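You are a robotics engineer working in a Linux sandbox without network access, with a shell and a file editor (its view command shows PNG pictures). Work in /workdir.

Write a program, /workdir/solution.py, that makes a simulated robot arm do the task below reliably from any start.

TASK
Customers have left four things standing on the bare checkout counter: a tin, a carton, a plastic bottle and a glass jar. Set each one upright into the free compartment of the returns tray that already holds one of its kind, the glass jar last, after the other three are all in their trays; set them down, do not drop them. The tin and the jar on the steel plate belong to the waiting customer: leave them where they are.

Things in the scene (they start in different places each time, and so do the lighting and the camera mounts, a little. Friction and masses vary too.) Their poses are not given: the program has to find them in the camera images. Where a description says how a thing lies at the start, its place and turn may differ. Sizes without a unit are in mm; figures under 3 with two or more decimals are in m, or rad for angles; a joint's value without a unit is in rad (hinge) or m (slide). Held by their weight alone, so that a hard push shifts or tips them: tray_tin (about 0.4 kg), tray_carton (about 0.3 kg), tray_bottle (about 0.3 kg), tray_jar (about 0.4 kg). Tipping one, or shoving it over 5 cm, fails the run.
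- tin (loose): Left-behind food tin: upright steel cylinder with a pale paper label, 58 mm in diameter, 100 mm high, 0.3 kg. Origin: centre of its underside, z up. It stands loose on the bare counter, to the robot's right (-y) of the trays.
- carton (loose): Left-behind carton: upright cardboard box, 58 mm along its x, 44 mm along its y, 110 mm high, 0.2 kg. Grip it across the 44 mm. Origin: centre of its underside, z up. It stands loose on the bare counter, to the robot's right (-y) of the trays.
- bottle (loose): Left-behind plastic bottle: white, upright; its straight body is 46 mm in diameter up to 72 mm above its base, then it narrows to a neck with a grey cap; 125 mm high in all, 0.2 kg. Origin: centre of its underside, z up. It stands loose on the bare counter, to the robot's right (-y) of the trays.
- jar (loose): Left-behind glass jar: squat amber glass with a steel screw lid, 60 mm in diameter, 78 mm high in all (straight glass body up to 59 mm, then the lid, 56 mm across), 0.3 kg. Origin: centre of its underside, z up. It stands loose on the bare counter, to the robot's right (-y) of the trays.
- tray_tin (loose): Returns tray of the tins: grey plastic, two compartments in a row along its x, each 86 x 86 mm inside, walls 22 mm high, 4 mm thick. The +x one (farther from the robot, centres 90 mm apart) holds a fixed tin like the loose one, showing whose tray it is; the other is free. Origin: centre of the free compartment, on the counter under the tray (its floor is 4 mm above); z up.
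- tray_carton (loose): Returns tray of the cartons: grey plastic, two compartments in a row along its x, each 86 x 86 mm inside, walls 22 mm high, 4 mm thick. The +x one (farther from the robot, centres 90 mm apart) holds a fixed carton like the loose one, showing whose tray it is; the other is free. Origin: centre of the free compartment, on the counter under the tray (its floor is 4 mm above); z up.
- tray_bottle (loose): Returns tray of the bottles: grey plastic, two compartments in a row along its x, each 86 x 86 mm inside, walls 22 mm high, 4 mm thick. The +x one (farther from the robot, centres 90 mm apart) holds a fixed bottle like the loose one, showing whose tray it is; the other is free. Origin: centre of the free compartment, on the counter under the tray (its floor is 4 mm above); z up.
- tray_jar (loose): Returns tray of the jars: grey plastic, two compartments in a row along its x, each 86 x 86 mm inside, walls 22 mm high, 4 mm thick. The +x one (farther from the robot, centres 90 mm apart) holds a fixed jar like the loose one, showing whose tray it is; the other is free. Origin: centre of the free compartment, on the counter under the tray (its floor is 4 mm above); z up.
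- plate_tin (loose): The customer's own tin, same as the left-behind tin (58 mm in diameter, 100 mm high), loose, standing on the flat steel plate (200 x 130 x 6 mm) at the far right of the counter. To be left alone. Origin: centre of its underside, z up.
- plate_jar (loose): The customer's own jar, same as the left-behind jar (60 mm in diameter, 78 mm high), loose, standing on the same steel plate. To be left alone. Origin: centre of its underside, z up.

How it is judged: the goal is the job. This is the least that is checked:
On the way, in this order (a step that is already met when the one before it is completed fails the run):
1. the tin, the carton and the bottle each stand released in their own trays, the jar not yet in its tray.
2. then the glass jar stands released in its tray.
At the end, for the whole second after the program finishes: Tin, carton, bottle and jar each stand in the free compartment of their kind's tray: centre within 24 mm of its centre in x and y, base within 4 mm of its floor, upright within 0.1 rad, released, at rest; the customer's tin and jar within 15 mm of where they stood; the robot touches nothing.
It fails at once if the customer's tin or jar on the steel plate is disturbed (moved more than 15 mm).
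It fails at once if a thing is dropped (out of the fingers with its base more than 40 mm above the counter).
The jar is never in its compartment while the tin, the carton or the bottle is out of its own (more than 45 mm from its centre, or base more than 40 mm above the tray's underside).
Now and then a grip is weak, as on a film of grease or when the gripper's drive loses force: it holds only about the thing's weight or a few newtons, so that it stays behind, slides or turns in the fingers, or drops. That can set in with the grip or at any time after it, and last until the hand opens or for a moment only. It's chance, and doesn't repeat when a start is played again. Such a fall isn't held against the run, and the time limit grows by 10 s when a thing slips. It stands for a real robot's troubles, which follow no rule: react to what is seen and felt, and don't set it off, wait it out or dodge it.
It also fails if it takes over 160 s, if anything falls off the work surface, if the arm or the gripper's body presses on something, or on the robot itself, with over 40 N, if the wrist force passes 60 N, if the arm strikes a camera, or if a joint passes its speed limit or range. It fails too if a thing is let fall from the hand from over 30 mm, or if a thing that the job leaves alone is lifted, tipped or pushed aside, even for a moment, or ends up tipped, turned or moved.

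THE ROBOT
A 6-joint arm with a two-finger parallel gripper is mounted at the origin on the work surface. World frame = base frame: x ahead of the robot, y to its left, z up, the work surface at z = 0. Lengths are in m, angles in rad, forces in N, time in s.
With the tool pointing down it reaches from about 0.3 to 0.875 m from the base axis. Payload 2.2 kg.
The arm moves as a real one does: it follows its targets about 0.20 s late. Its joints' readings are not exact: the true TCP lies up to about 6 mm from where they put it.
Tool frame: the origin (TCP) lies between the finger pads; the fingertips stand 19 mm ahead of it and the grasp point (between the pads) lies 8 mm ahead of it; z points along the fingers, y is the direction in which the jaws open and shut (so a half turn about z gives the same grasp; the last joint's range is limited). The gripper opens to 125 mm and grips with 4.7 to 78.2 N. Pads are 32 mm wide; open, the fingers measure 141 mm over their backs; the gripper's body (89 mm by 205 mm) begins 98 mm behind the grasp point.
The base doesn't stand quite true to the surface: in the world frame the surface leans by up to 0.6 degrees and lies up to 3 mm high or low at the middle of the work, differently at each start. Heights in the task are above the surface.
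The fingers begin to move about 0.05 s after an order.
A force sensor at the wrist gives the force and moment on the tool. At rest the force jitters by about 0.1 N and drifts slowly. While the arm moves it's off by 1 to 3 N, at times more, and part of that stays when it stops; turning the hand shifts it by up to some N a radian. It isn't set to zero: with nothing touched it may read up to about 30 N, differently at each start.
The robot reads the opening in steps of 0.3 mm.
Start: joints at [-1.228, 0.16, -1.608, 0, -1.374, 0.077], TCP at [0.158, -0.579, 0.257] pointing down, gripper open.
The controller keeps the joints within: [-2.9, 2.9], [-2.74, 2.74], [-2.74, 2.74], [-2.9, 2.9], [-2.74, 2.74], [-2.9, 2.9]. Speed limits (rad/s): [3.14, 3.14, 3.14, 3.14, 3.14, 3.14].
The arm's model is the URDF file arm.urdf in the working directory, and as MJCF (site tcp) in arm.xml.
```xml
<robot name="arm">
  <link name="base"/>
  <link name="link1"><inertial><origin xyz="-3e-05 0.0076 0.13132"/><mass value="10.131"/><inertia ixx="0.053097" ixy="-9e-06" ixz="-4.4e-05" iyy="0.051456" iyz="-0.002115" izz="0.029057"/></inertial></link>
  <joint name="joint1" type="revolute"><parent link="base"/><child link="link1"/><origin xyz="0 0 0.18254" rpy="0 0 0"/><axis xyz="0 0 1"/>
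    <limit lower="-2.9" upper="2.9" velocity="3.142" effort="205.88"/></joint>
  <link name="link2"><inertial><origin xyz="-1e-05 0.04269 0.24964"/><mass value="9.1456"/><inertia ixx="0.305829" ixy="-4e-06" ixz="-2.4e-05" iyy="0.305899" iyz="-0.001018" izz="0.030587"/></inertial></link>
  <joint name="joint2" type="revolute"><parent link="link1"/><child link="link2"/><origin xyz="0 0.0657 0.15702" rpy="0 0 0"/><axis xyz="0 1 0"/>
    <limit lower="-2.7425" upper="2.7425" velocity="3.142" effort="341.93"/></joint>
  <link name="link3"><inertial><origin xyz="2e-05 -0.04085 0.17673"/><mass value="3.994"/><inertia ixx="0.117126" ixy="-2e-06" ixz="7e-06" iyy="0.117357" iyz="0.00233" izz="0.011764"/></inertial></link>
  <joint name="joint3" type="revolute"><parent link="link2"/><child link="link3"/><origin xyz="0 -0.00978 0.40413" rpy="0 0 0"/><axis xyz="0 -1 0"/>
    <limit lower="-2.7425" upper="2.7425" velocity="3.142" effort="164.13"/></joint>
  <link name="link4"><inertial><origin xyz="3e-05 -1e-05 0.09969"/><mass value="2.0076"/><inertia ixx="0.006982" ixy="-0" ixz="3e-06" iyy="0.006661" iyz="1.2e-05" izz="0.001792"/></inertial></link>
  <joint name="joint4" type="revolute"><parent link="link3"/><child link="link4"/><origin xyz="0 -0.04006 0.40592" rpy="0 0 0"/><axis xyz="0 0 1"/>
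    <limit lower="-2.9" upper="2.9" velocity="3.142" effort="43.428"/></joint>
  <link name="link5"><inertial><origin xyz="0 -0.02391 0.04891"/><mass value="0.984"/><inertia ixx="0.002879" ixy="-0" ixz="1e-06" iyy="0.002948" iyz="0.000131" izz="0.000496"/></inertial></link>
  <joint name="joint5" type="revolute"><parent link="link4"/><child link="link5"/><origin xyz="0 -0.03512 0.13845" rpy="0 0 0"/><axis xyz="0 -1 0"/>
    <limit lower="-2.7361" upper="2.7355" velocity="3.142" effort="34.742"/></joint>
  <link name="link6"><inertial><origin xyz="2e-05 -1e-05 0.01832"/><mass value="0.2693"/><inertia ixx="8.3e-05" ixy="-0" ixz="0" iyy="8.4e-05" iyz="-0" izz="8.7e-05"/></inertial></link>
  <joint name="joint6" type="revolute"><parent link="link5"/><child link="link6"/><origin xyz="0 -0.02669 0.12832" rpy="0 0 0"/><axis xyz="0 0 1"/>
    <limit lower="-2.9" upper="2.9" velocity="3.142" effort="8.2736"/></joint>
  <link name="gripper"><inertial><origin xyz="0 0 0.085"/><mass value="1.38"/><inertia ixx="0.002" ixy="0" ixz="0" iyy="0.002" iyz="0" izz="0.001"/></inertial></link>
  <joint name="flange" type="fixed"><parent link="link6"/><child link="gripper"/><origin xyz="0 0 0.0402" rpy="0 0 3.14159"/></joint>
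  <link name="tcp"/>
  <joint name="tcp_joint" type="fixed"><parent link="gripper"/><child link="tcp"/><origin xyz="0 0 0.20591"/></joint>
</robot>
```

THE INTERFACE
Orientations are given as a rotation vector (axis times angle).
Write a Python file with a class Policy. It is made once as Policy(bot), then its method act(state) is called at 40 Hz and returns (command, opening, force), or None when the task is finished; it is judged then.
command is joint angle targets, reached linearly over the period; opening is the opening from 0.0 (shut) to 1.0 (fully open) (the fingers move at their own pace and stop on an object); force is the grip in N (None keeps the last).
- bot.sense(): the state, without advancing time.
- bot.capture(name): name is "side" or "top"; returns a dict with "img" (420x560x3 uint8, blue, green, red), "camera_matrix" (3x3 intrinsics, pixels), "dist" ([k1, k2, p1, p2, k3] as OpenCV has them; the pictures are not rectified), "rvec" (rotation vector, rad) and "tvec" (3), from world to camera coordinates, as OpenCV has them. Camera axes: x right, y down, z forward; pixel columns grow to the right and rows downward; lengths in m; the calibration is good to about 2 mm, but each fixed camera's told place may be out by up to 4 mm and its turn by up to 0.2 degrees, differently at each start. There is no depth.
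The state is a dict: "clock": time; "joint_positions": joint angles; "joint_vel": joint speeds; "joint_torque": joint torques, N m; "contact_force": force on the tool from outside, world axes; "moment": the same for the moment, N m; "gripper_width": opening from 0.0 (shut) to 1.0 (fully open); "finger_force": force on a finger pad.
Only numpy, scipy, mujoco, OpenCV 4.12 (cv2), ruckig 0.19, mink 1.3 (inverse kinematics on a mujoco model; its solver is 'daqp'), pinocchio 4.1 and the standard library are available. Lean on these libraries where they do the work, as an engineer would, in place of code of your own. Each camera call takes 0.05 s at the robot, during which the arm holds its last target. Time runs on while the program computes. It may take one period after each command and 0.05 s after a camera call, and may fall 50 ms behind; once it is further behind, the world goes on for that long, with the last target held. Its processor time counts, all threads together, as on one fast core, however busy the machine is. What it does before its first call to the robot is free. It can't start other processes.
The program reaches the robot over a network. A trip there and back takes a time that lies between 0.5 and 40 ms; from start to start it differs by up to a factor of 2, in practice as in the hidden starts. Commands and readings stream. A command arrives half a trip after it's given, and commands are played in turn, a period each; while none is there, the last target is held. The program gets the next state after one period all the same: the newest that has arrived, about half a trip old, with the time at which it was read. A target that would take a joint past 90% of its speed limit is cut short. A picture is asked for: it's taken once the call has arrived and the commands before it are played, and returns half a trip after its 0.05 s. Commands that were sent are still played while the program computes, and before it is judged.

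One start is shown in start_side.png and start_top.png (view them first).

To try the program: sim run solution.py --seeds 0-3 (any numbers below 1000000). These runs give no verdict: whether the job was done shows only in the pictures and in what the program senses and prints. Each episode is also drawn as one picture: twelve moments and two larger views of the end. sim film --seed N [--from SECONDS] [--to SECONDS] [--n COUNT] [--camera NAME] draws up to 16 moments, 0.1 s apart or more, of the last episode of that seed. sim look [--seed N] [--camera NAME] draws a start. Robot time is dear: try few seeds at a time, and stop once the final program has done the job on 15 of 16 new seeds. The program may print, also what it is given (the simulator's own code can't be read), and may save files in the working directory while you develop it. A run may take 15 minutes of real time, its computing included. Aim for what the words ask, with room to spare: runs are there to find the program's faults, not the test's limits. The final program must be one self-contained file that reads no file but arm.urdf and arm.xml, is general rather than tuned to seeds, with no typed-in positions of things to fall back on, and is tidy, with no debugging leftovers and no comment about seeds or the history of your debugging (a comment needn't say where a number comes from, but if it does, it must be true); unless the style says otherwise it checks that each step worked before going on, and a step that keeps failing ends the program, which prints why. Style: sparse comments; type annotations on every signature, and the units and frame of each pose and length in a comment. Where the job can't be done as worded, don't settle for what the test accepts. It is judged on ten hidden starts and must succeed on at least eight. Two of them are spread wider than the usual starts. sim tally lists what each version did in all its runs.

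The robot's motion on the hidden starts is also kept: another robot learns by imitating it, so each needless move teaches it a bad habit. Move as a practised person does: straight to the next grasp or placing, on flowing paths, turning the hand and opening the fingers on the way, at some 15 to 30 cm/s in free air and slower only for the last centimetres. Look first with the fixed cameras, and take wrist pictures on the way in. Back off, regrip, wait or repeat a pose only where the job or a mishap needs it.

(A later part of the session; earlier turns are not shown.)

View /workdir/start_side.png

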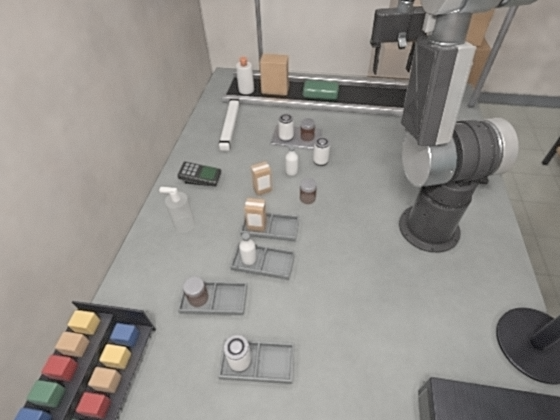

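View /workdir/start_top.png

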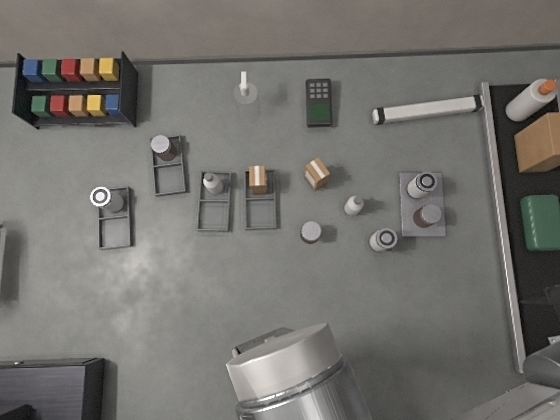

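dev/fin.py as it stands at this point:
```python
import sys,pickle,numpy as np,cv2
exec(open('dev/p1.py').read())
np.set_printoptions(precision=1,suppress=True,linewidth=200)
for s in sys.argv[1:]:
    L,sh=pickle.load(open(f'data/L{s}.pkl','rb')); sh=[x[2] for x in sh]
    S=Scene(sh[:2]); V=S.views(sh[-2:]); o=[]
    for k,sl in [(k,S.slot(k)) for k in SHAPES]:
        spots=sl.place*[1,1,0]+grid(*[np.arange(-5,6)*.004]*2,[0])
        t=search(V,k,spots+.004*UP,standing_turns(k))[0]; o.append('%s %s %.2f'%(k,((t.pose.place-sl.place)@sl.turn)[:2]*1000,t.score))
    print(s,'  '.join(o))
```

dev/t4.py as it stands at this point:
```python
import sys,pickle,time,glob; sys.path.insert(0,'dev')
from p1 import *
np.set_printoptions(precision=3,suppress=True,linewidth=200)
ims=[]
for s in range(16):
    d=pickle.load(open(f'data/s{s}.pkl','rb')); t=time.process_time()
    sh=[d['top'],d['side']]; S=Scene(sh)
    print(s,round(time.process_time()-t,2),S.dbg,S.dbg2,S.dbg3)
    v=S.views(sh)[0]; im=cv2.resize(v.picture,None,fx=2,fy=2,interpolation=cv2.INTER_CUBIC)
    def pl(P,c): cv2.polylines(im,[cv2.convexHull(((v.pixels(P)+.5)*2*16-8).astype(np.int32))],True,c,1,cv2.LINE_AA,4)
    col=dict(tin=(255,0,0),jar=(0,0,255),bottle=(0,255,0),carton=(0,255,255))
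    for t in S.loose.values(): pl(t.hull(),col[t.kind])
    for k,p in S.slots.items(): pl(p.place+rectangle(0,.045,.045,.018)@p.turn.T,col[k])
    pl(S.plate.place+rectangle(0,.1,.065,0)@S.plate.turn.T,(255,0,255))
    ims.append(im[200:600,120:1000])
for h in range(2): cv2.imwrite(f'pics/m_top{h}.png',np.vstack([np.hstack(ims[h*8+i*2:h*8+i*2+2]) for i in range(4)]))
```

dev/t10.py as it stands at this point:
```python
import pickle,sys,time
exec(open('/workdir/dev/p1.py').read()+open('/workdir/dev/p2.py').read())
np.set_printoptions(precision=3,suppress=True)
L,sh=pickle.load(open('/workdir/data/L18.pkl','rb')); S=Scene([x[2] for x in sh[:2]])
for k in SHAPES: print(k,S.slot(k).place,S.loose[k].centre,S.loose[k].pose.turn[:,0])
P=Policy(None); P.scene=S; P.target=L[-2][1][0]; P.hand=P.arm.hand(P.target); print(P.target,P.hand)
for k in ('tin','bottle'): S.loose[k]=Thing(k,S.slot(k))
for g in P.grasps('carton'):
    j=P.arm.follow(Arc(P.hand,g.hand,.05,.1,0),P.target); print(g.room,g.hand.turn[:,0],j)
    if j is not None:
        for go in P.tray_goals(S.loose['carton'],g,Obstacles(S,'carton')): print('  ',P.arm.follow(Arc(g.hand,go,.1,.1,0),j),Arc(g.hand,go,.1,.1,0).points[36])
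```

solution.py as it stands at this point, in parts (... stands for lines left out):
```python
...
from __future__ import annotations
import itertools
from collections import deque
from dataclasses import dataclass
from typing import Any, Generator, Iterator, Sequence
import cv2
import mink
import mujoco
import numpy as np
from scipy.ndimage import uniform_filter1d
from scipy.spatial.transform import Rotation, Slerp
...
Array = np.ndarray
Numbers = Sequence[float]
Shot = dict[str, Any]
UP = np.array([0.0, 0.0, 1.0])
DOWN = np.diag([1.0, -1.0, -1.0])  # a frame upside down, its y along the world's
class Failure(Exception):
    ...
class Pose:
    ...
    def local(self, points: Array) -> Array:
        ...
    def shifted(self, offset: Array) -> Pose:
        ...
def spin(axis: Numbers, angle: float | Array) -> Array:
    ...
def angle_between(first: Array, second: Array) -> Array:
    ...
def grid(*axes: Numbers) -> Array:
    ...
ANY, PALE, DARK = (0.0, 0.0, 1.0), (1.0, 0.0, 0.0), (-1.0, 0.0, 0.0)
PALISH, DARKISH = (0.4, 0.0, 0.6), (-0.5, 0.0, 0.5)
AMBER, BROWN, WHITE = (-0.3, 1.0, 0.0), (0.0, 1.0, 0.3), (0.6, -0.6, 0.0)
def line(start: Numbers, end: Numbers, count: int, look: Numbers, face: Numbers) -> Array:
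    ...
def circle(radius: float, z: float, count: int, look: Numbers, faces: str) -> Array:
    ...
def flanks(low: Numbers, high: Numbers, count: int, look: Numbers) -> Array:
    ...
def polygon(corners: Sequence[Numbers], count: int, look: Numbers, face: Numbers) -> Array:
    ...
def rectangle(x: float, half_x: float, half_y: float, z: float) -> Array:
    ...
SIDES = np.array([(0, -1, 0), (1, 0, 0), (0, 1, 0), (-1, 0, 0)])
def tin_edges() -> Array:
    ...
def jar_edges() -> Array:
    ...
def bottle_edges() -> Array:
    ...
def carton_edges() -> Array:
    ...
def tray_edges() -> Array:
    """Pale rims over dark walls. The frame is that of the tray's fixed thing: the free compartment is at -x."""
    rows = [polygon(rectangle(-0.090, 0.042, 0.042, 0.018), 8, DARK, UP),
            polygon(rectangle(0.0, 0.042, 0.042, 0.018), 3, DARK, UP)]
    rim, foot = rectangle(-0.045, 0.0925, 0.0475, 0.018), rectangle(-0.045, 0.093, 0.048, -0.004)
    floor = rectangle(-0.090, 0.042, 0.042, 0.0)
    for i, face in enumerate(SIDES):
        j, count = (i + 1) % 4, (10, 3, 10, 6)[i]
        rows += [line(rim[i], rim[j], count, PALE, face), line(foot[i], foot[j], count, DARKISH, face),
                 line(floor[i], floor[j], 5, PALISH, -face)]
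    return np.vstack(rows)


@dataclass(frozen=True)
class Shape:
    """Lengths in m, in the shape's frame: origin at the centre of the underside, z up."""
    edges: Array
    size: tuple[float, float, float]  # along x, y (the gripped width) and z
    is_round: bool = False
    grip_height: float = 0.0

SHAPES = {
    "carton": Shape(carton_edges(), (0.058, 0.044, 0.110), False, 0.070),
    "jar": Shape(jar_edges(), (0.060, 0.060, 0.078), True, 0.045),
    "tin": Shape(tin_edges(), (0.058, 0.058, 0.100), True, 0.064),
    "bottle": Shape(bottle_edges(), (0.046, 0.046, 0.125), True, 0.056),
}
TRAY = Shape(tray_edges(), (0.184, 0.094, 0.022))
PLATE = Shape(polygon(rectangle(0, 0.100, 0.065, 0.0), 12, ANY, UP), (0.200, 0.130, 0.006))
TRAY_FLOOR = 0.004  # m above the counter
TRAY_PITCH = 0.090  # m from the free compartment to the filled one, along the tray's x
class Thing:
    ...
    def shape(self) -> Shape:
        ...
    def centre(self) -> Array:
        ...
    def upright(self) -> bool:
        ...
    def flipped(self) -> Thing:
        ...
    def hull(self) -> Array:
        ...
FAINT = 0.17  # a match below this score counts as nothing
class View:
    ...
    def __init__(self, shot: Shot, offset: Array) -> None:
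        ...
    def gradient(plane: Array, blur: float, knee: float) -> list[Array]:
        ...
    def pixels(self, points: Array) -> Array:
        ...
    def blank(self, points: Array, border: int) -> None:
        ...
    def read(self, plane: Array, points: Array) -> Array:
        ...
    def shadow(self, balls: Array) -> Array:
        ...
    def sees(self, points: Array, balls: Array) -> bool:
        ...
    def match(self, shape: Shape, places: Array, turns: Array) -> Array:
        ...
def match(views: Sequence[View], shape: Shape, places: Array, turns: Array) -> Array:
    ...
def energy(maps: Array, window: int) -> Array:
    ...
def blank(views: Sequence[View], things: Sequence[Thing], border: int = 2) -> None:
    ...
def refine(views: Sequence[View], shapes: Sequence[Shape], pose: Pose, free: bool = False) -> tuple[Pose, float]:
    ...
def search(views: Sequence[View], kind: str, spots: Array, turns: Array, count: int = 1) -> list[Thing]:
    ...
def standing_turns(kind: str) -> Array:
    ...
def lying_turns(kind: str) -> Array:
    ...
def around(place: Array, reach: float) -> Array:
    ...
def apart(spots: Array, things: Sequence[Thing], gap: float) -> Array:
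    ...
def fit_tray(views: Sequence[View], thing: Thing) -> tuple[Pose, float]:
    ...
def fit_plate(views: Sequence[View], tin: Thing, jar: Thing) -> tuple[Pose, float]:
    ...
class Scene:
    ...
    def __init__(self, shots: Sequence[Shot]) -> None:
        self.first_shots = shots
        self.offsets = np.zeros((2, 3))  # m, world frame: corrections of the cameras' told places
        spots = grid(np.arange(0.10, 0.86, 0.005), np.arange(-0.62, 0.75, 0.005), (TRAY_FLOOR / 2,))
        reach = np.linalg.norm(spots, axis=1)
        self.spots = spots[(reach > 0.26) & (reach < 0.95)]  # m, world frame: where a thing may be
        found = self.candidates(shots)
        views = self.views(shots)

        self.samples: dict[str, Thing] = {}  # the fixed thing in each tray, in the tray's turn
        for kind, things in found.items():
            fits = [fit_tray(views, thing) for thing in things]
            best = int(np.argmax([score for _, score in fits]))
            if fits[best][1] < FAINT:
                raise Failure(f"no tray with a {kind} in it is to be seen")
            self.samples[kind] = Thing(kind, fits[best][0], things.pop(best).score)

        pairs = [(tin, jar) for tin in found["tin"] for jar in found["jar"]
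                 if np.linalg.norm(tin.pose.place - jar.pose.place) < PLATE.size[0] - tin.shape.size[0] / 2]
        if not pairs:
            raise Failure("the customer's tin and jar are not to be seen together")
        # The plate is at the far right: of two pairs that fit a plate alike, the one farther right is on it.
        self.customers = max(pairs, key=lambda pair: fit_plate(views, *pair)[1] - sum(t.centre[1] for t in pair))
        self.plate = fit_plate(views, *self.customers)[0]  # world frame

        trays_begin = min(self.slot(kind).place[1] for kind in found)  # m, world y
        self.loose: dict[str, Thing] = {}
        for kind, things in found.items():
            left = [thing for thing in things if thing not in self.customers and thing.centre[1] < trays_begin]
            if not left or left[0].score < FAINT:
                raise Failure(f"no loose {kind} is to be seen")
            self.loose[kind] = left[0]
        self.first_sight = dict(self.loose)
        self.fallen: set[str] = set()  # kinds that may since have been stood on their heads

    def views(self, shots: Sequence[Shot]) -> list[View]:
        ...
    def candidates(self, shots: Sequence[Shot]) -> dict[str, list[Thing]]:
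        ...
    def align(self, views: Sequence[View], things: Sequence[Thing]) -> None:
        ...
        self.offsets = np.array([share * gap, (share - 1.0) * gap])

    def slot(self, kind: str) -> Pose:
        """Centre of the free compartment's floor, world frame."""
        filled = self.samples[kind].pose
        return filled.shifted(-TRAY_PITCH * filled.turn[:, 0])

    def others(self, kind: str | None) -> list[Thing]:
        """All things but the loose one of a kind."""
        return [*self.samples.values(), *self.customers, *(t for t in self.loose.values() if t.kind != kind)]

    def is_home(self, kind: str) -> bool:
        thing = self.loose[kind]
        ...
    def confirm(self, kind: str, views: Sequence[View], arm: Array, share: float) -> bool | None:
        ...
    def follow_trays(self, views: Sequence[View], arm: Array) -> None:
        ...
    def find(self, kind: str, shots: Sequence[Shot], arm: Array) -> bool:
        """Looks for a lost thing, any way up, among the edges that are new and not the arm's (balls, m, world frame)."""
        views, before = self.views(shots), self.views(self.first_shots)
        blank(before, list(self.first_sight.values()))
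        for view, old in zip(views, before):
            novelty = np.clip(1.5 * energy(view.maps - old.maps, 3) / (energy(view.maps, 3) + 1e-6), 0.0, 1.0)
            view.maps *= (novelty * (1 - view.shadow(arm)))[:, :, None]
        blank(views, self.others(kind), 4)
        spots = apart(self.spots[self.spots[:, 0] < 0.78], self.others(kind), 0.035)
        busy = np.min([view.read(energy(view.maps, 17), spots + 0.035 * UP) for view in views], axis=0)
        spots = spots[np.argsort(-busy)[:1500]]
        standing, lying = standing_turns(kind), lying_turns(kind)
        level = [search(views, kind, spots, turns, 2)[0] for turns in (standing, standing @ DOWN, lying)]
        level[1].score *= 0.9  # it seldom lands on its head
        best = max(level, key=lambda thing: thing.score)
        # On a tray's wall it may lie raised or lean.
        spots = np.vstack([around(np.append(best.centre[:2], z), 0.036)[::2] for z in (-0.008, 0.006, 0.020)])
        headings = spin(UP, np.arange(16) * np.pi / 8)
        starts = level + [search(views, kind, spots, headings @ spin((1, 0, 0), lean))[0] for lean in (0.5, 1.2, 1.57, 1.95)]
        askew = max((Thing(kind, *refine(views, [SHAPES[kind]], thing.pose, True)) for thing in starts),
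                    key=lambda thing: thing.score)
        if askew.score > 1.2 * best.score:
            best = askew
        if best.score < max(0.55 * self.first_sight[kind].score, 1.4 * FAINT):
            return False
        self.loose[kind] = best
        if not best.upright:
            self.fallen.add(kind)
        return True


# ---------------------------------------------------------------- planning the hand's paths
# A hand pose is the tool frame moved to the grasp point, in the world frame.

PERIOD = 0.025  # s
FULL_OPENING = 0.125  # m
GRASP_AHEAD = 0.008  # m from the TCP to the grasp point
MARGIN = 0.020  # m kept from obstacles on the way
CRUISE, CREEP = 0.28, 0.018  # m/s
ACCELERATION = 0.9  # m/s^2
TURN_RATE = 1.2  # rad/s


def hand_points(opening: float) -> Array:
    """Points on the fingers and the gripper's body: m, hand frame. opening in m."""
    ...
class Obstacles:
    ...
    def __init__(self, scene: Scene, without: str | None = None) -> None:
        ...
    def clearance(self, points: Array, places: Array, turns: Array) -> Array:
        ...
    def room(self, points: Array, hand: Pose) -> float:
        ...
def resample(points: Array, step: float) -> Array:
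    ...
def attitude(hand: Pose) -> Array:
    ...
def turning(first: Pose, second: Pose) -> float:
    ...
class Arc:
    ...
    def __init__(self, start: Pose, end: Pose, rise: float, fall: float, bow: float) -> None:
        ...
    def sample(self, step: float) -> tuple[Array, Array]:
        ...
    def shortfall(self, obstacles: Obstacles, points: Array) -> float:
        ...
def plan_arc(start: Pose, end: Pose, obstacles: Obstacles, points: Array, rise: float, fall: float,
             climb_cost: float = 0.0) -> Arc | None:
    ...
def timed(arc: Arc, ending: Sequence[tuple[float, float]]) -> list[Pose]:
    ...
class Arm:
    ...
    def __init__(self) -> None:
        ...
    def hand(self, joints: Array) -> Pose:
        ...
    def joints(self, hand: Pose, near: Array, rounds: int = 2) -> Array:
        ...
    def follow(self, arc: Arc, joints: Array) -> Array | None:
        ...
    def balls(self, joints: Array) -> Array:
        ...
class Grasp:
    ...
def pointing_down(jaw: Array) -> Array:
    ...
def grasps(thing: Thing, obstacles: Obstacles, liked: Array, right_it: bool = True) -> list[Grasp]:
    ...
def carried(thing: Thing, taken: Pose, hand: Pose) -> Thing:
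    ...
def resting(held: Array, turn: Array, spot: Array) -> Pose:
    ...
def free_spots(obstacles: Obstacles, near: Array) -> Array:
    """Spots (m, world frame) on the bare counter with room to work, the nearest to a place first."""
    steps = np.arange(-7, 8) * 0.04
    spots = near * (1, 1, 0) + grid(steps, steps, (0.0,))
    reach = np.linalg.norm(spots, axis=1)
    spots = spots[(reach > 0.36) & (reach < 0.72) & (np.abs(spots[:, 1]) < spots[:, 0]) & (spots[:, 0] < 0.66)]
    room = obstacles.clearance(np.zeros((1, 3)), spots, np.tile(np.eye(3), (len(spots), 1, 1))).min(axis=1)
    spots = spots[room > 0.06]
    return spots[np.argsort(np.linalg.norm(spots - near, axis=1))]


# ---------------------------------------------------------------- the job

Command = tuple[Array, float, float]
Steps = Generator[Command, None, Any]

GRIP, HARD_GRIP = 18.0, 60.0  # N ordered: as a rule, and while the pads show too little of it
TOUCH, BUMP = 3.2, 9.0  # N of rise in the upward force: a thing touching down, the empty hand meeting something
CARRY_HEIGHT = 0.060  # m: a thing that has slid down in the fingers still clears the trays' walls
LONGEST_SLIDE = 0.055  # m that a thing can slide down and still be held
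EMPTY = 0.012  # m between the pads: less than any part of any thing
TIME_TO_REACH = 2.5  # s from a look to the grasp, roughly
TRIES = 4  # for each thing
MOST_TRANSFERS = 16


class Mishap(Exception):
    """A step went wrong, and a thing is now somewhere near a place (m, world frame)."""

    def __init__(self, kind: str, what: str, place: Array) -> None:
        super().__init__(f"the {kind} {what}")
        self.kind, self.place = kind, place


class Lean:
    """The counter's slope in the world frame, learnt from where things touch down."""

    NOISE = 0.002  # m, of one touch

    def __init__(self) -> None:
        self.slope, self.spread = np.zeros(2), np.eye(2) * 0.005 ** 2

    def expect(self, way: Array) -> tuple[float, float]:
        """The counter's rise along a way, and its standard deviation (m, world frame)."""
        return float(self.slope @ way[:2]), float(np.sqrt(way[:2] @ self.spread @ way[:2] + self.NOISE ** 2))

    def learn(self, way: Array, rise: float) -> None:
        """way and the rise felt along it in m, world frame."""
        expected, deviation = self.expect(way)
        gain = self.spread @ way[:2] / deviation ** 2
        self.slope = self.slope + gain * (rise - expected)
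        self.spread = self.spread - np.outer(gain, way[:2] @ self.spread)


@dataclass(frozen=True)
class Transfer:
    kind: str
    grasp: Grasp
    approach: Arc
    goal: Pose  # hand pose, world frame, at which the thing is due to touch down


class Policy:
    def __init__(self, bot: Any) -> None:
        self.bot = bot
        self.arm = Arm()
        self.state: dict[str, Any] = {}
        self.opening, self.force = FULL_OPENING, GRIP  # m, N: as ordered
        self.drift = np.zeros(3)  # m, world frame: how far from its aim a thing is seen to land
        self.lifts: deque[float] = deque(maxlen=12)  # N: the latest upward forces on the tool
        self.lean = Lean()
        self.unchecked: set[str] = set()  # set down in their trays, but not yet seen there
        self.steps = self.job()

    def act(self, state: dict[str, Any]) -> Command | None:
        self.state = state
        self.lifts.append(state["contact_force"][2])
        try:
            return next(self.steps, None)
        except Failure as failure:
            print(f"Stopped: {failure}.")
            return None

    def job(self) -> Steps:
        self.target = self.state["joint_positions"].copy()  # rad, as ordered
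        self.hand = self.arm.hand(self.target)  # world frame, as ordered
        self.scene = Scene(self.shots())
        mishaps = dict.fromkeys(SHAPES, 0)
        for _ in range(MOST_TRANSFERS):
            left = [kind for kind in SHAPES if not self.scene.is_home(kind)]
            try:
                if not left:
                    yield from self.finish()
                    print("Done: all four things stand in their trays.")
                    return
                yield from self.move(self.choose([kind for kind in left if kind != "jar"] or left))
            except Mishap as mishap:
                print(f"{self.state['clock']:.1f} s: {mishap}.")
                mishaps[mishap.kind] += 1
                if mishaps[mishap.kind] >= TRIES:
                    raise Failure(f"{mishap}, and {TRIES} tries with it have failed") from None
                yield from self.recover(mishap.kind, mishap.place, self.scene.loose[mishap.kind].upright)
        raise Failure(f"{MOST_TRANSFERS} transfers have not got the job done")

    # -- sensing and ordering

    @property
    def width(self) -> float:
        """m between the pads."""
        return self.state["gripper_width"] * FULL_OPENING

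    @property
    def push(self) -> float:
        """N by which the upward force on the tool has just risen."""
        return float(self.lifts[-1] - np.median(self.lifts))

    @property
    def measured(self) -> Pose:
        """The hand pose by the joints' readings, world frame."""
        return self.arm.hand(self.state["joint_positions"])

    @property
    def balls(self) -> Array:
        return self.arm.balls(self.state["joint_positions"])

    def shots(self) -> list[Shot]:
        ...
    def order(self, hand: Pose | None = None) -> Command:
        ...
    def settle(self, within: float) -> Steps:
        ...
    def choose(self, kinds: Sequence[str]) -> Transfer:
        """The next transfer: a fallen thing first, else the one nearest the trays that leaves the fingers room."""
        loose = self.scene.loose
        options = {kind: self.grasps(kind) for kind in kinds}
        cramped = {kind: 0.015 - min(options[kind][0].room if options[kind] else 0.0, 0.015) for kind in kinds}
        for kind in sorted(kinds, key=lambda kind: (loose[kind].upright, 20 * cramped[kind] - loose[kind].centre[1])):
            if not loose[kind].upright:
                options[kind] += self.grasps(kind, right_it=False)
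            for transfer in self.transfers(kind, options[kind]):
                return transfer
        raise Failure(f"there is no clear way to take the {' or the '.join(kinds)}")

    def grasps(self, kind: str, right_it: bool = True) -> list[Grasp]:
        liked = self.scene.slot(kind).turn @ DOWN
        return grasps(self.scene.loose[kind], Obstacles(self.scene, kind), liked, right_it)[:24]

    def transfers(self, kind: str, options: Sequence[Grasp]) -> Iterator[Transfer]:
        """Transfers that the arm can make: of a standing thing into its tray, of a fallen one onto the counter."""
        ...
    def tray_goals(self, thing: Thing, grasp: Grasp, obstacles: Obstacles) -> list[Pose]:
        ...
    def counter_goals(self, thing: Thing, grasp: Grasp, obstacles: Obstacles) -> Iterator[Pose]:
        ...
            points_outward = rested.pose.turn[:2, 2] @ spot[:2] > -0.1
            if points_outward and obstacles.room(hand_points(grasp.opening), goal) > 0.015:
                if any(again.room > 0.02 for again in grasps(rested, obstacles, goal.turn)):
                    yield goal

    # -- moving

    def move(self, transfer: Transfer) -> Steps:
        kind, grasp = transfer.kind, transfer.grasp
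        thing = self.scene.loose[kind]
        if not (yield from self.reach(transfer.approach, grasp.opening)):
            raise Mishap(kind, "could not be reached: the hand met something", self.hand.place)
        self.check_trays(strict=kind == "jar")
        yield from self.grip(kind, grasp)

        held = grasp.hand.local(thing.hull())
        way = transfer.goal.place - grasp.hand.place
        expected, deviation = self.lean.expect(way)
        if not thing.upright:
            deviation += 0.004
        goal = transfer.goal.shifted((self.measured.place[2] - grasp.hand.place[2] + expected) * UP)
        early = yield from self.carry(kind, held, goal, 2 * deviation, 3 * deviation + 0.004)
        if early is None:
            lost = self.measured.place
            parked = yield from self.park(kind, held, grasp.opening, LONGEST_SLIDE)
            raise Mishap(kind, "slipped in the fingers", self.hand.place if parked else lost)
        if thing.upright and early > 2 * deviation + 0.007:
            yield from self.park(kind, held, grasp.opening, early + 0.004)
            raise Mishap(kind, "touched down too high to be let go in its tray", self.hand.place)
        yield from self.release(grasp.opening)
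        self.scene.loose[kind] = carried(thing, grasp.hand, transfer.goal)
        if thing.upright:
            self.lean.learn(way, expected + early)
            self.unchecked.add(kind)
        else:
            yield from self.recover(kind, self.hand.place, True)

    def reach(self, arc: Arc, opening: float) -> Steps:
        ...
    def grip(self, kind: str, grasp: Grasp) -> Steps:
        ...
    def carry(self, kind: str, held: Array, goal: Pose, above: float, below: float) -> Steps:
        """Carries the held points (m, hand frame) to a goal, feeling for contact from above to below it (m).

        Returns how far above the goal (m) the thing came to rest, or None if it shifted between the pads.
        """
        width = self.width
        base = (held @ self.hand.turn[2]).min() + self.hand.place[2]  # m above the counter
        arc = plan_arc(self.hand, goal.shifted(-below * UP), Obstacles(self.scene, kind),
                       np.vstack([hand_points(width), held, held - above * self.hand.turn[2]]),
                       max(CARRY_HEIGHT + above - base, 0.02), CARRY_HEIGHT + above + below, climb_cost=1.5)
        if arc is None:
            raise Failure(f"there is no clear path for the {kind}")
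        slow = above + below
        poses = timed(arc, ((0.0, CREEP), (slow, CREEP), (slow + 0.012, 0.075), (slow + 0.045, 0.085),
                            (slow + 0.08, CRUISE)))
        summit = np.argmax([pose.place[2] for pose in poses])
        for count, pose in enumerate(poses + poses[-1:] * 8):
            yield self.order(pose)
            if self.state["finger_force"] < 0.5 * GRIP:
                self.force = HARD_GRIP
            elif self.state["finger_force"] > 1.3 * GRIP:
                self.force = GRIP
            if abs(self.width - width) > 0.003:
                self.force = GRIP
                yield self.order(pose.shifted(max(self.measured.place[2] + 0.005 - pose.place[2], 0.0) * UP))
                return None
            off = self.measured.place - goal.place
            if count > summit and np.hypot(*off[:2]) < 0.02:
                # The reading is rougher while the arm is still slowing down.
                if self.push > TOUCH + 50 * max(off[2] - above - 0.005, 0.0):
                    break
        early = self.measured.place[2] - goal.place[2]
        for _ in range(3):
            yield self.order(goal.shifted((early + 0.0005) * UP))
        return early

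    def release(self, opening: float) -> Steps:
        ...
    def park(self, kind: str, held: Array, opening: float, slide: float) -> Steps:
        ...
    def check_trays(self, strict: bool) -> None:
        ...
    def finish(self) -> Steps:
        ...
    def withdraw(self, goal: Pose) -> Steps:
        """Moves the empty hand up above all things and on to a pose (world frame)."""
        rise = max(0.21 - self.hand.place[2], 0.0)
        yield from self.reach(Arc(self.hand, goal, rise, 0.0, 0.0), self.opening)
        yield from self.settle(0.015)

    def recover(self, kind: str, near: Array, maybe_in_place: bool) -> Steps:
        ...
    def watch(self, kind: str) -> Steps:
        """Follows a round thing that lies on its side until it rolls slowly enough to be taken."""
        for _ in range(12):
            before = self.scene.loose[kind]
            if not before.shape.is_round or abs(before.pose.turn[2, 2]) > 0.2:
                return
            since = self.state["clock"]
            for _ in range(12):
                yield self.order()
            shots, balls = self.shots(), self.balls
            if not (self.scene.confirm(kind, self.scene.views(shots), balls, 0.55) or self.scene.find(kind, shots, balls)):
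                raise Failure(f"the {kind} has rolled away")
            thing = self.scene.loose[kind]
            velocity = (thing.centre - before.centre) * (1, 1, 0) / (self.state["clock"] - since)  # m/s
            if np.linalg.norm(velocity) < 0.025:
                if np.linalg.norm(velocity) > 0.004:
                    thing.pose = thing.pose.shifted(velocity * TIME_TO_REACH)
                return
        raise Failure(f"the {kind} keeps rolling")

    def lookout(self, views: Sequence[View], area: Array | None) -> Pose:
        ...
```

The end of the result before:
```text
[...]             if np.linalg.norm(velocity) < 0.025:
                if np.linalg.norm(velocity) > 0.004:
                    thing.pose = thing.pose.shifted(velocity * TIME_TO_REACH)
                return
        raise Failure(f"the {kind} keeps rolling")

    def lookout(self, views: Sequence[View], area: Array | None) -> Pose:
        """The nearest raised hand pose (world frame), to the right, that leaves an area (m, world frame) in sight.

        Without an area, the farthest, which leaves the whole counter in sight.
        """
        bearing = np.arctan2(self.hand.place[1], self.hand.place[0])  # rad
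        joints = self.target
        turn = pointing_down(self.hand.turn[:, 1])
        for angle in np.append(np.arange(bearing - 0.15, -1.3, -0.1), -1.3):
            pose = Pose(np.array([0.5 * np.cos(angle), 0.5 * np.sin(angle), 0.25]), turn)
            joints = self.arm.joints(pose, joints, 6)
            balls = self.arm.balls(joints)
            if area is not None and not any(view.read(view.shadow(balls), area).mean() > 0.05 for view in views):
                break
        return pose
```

```bash
cd /workdir; python - <<'E'
import pickle
for s in (20,21,22,23):
    L,sh=pickle.load(open(f'data/L{s}.pkl','rb')); pickle.dump({'st':L[0][0],'top':sh[0][2],'side':sh[1][2]},open(f'data/s{s}.pkl','wb'))
s=open('dev/p2.py').read()
def rep(a,b):
    global s
    assert a in s,a
    s=s.replace(a,b)
rep('''        yield from self.reach(Arc(self.hand, goal, rise, 0.0, 0.0), self.opening)
''','''        bow = 2 * max(0.42 - np.hypot(*(self.hand.place + goal.place)[:2]) / 2, 0.0)  # m, away from the base
        yield from self.reach(Arc(self.hand, goal, rise, 0.0, bow), self.opening)
''')
rep('''"""Moves the empty hand up above all things and on to a pose (world frame)."""''','''"""Moves the empty hand up above all things and on to a pose (world frame) to its right."""''')
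rep('''            self.lean.learn(way, expected + early)
''','''            if abs(early) < 3 * deviation:
                self.lean.learn(way, expected + early)
''')
rep('''            if abs(self.width - width) > 0.003:
                self.force = GRIP
                yield self.order(pose.shifted(max(self.measured.place[2] + 0.005 - pose.place[2], 0.0) * UP))
                return None
            off = self.measured.place - goal.place
            if count > summit and np.hypot(*off[:2]) < 0.02:
                # The reading is rougher while the arm is still slowing down.
                if self.push > TOUCH + 50 * max(off[2] - above - 0.005, 0.0):
                    break
''','''            off = self.measured.place - goal.place
            if count > summit and np.hypot(*off[:2]) < 0.02:
                # The force reading is rougher while the arm is still slowing down.
                if self.push > TOUCH + 50 * max(off[2] - above - 0.005, 0.0) or self.width > width + 0.003:
                    break
            if abs(self.width - width) > 0.003:
                self.force = GRIP
                yield self.order(pose.shifted(max(self.measured.place[2] + 0.005 - pose.place[2], 0.0) * UP))
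                return None
''')
rep('''            if not (self.scene.confirm(kind, self.scene.views(shots), balls, 0.55) or self.scene.find(kind, shots, balls)):
''','''            near_by = self.scene.confirm(kind, self.scene.views(shots), balls, 0.55)
            if not (near_by or self.scene.find(kind, shots, balls)):
''')
rep('''        self.opening, self.force = FULL_OPENING, GRIP  # m, N: as ordered
''','''        self.opening, self.force = FULL_OPENING, GRIP  # m, N: as ordered
        self.target: Array  # rad: the joints as ordered
        self.hand: Pose  # world frame: the hand as ordered
        self.scene: Scene
''')
rep('.copy()  # rad, as ordered','.copy()'); rep("(self.target)  # world frame, as ordered","(self.target)")
rep('''    def grasps(self, kind: str, right_it: bool = True)''','''    def best_grasps(self, kind: str, right_it: bool = True)''')
s=s.replace("self.grasps(","self.best_grasps(")
rep('''    @property
    def balls(self) -> Array:
''','''    @property
    def balls(self) -> Array:
        """The arm as it stands, as balls: m, world frame."""
''')
rep('''    def move(self, transfer: Transfer) -> Steps:
''','''    def move(self, transfer: Transfer) -> Steps:
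        """Takes a thing and sets it down; what was set down before is checked while the arm arrives."""
''')
rep("CRUISE, CREEP = 0.28, 0.018  # m/s","CRUISE, CREEP = 0.28, 0.018  # m/s: in free air, and while feeling for contact")
open('dev/p2.py','w').write(s)
s=open('dev/p1.py').read()
x=s.index("        trays_begin ="); y=s.index("        self.first_sight =")
s=s[:x]+'''        self.loose: dict[str, Thing] = {}
        for kind, things in found.items():
            left = [thing for thing in things if thing not in self.customers and self.is_right_of_trays(thing)]
            if not left:
                raise Failure(f"no loose {kind} is to be seen")
            # Clutter stands at the limit of the arm's reach, so a match there has to be a better one.
            self.loose[kind] = max(left, key=lambda thing: thing.score - max(np.hypot(*thing.centre[:2]) - 0.78, 0.0))
            if self.loose[kind].score < FAINT:
                raise Failure(f"the loose {kind} cannot be made out")
'''+s[y:]
rep('''    def others(self''','''    def is_right_of_trays(self, thing: Thing) -> bool:
        """Whether it is on the bare counter, no farther left than the first tray."""
        slots = [self.slot(kind) for kind in SHAPES]
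        on_tray = any(np.all(np.abs(slot.local(thing.centre)[:2] - (TRAY_PITCH / 2, 0)) < (0.10, 0.055)) for slot in slots)
        return not on_tray and thing.centre[1] < min(slot.place[1] for slot in slots) + 0.1

    def others(self''')
rep('''        on_tray = any(np.all(np.abs(slot.local(thing.centre)[:2] - (TRAY_PITCH / 2, 0)) < (0.10, 0.055)) for slot in slots)
''','''        offsets = np.abs([slot.local(thing.centre)[:2] - (TRAY_PITCH / 2, 0.0) for slot in slots])  # m, trays' frames
        on_tray = np.all(offsets < np.divide(TRAY.size[:2], 2) + 0.01, axis=1).any()
''')
rep('"""Looks for a lost thing, any way up, among the edges that are new and not the arm\'s (balls, m, world frame)."""','"""Looks for a lost thing, any way up, among edges that are new and not the arm\'s (balls, m, world frame)."""')
rep("        starts = level + [search(views, kind, spots, headings @ spin((1, 0, 0), lean))[0] for lean in (0.5, 1.2, 1.57, 1.95)]","        starts = level + [search(views, kind, spots, headings @ spin((1, 0, 0), lean))[0]\n                          for lean in (0.5, 1.2, 1.57, 1.95)]")
rep("    grip_height: float = 0.0\n","    grip_height: float = 0.0  # of the grasp point\n")
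open('dev/p1.py','w').write(s)
E
cat dev/p1.py dev/p2.py > solution.py; awk 'length>120{print FILENAME": "FNR": "length}' solution.py
cat > dev/t12.py <<'E'
import sys,pickle
exec(open('/workdir/dev/p1.py').read())
c0=Scene.candidates
def c(s,sh):
    r=c0(s,sh); s.f={k:list(v) for k,v in r.items()}; return r
Scene.candidates=c
for s in sys.argv[1:]:
    d=pickle.load(open(f'data/s{s}.pkl','rb')); sh=[d['top'],d['side']]; S=Scene(sh); v=S.views(sh)[0]; E=energy(v.maps,21)
    busy=v.read(E,S.spots+.05*UP); T=S.others(None); q=min((busy<v.read(E,t.pose.place[None]+.05*UP)[0]).mean() for t in T)
    b=sorted([t.score-max(np.hypot(*t.centre[:2])-.78,0) for t in S.f['bottle'] if S.is_right_of_trays(t)])[::-1]
    print(s,'quantile %.2f'%q,'bottle',np.round(b[:2],2),'min other %.2f'%min(t.score for t in T if t.kind!='bottle'),'tray bottle rank',[i for i,t in enumerate(S.f['bottle']) if np.linalg.norm(t.centre-S.samples['bottle'].centre)<.02])
E
OMP_NUM_THREADS=1 python dev/t12.py $(seq 0 23)
```

```text
0 quantile 0.88 bottle [0.43 0.14] min other 0.46 tray bottle rank [1]
1 quantile 0.89 bottle [0.3  0.15] min other 0.51 tray bottle rank [0]
2 quantile 0.87 bottle [0.43 0.16] min other 0.50 tray bottle rank [1]
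3 quantile 0.80 bottle [0.31 0.16] min other 0.52 tray bottle rank [0]
4 quantile 0.92 bottle [0.36 0.14] min other 0.48 tray bottle rank [0]
5 quantile 0.89 bottle [0.48 0.16] min other 0.48 tray bottle rank [1]
6 quantile 0.92 bottle [0.38 0.15] min other 0.48 tray bottle rank [0]
7 quantile 0.88 bottle [0.31 0.09] min other 0.50 tray bottle rank [0]
8 quantile 0.90 bottle [0.29 0.12] min other 0.44 tray bottle rank [0]
9 quantile 0.91 bottle [0.35 0.15] min other 0.48 tray bottle rank [1]
10 quantile 0.91 bottle [0.46 0.16] min other 0.47 tray bottle rank [1]
11 quantile 0.93 bottle [0.36 0.18] min other 0.53 tray bottle rank [0]
12 quantile 0.78 bottle [0.34 0.13] min other 0.38 tray bottle rank [0]
13 quantile 0.89 bottle [0.46 0.18] min other 0.48 tray bottle rank [1]
14 quantile 0.88 bottle [0.31 0.2 ] min other 0.47 tray bottle rank [1]
15 quantile 0.79 bottle [0.29 0.16] min other 0.37 tray bottle rank [0]
16 quantile 0.92 bottle [0.3  0.18] min other 0.33 tray bottle rank [0]
17 quantile 0.89 bottle [0.45 0.12] min other 0.48 tray bottle rank [1]
18 quantile 0.92 bottle [0.41 0.15] min other 0.47 tray bottle rank [1]
19 quantile 0.84 bottle [0.27 0.14] min other 0.40 tray bottle rank [0]
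20 quantile 0.87 bottle [0.33 0.17] min other 0.50 tray bottle rank [0]
21 quantile 0.87 bottle [0.24 0.15] min other 0.45 tray bottle rank [0]
22 quantile 0.83 bottle [0.3  0.14] min other 0.48 tray bottle rank [0]
23 quantile 0.90 bottle [0.23 0.18] min other 0.48 tray bottle rank [0]
```

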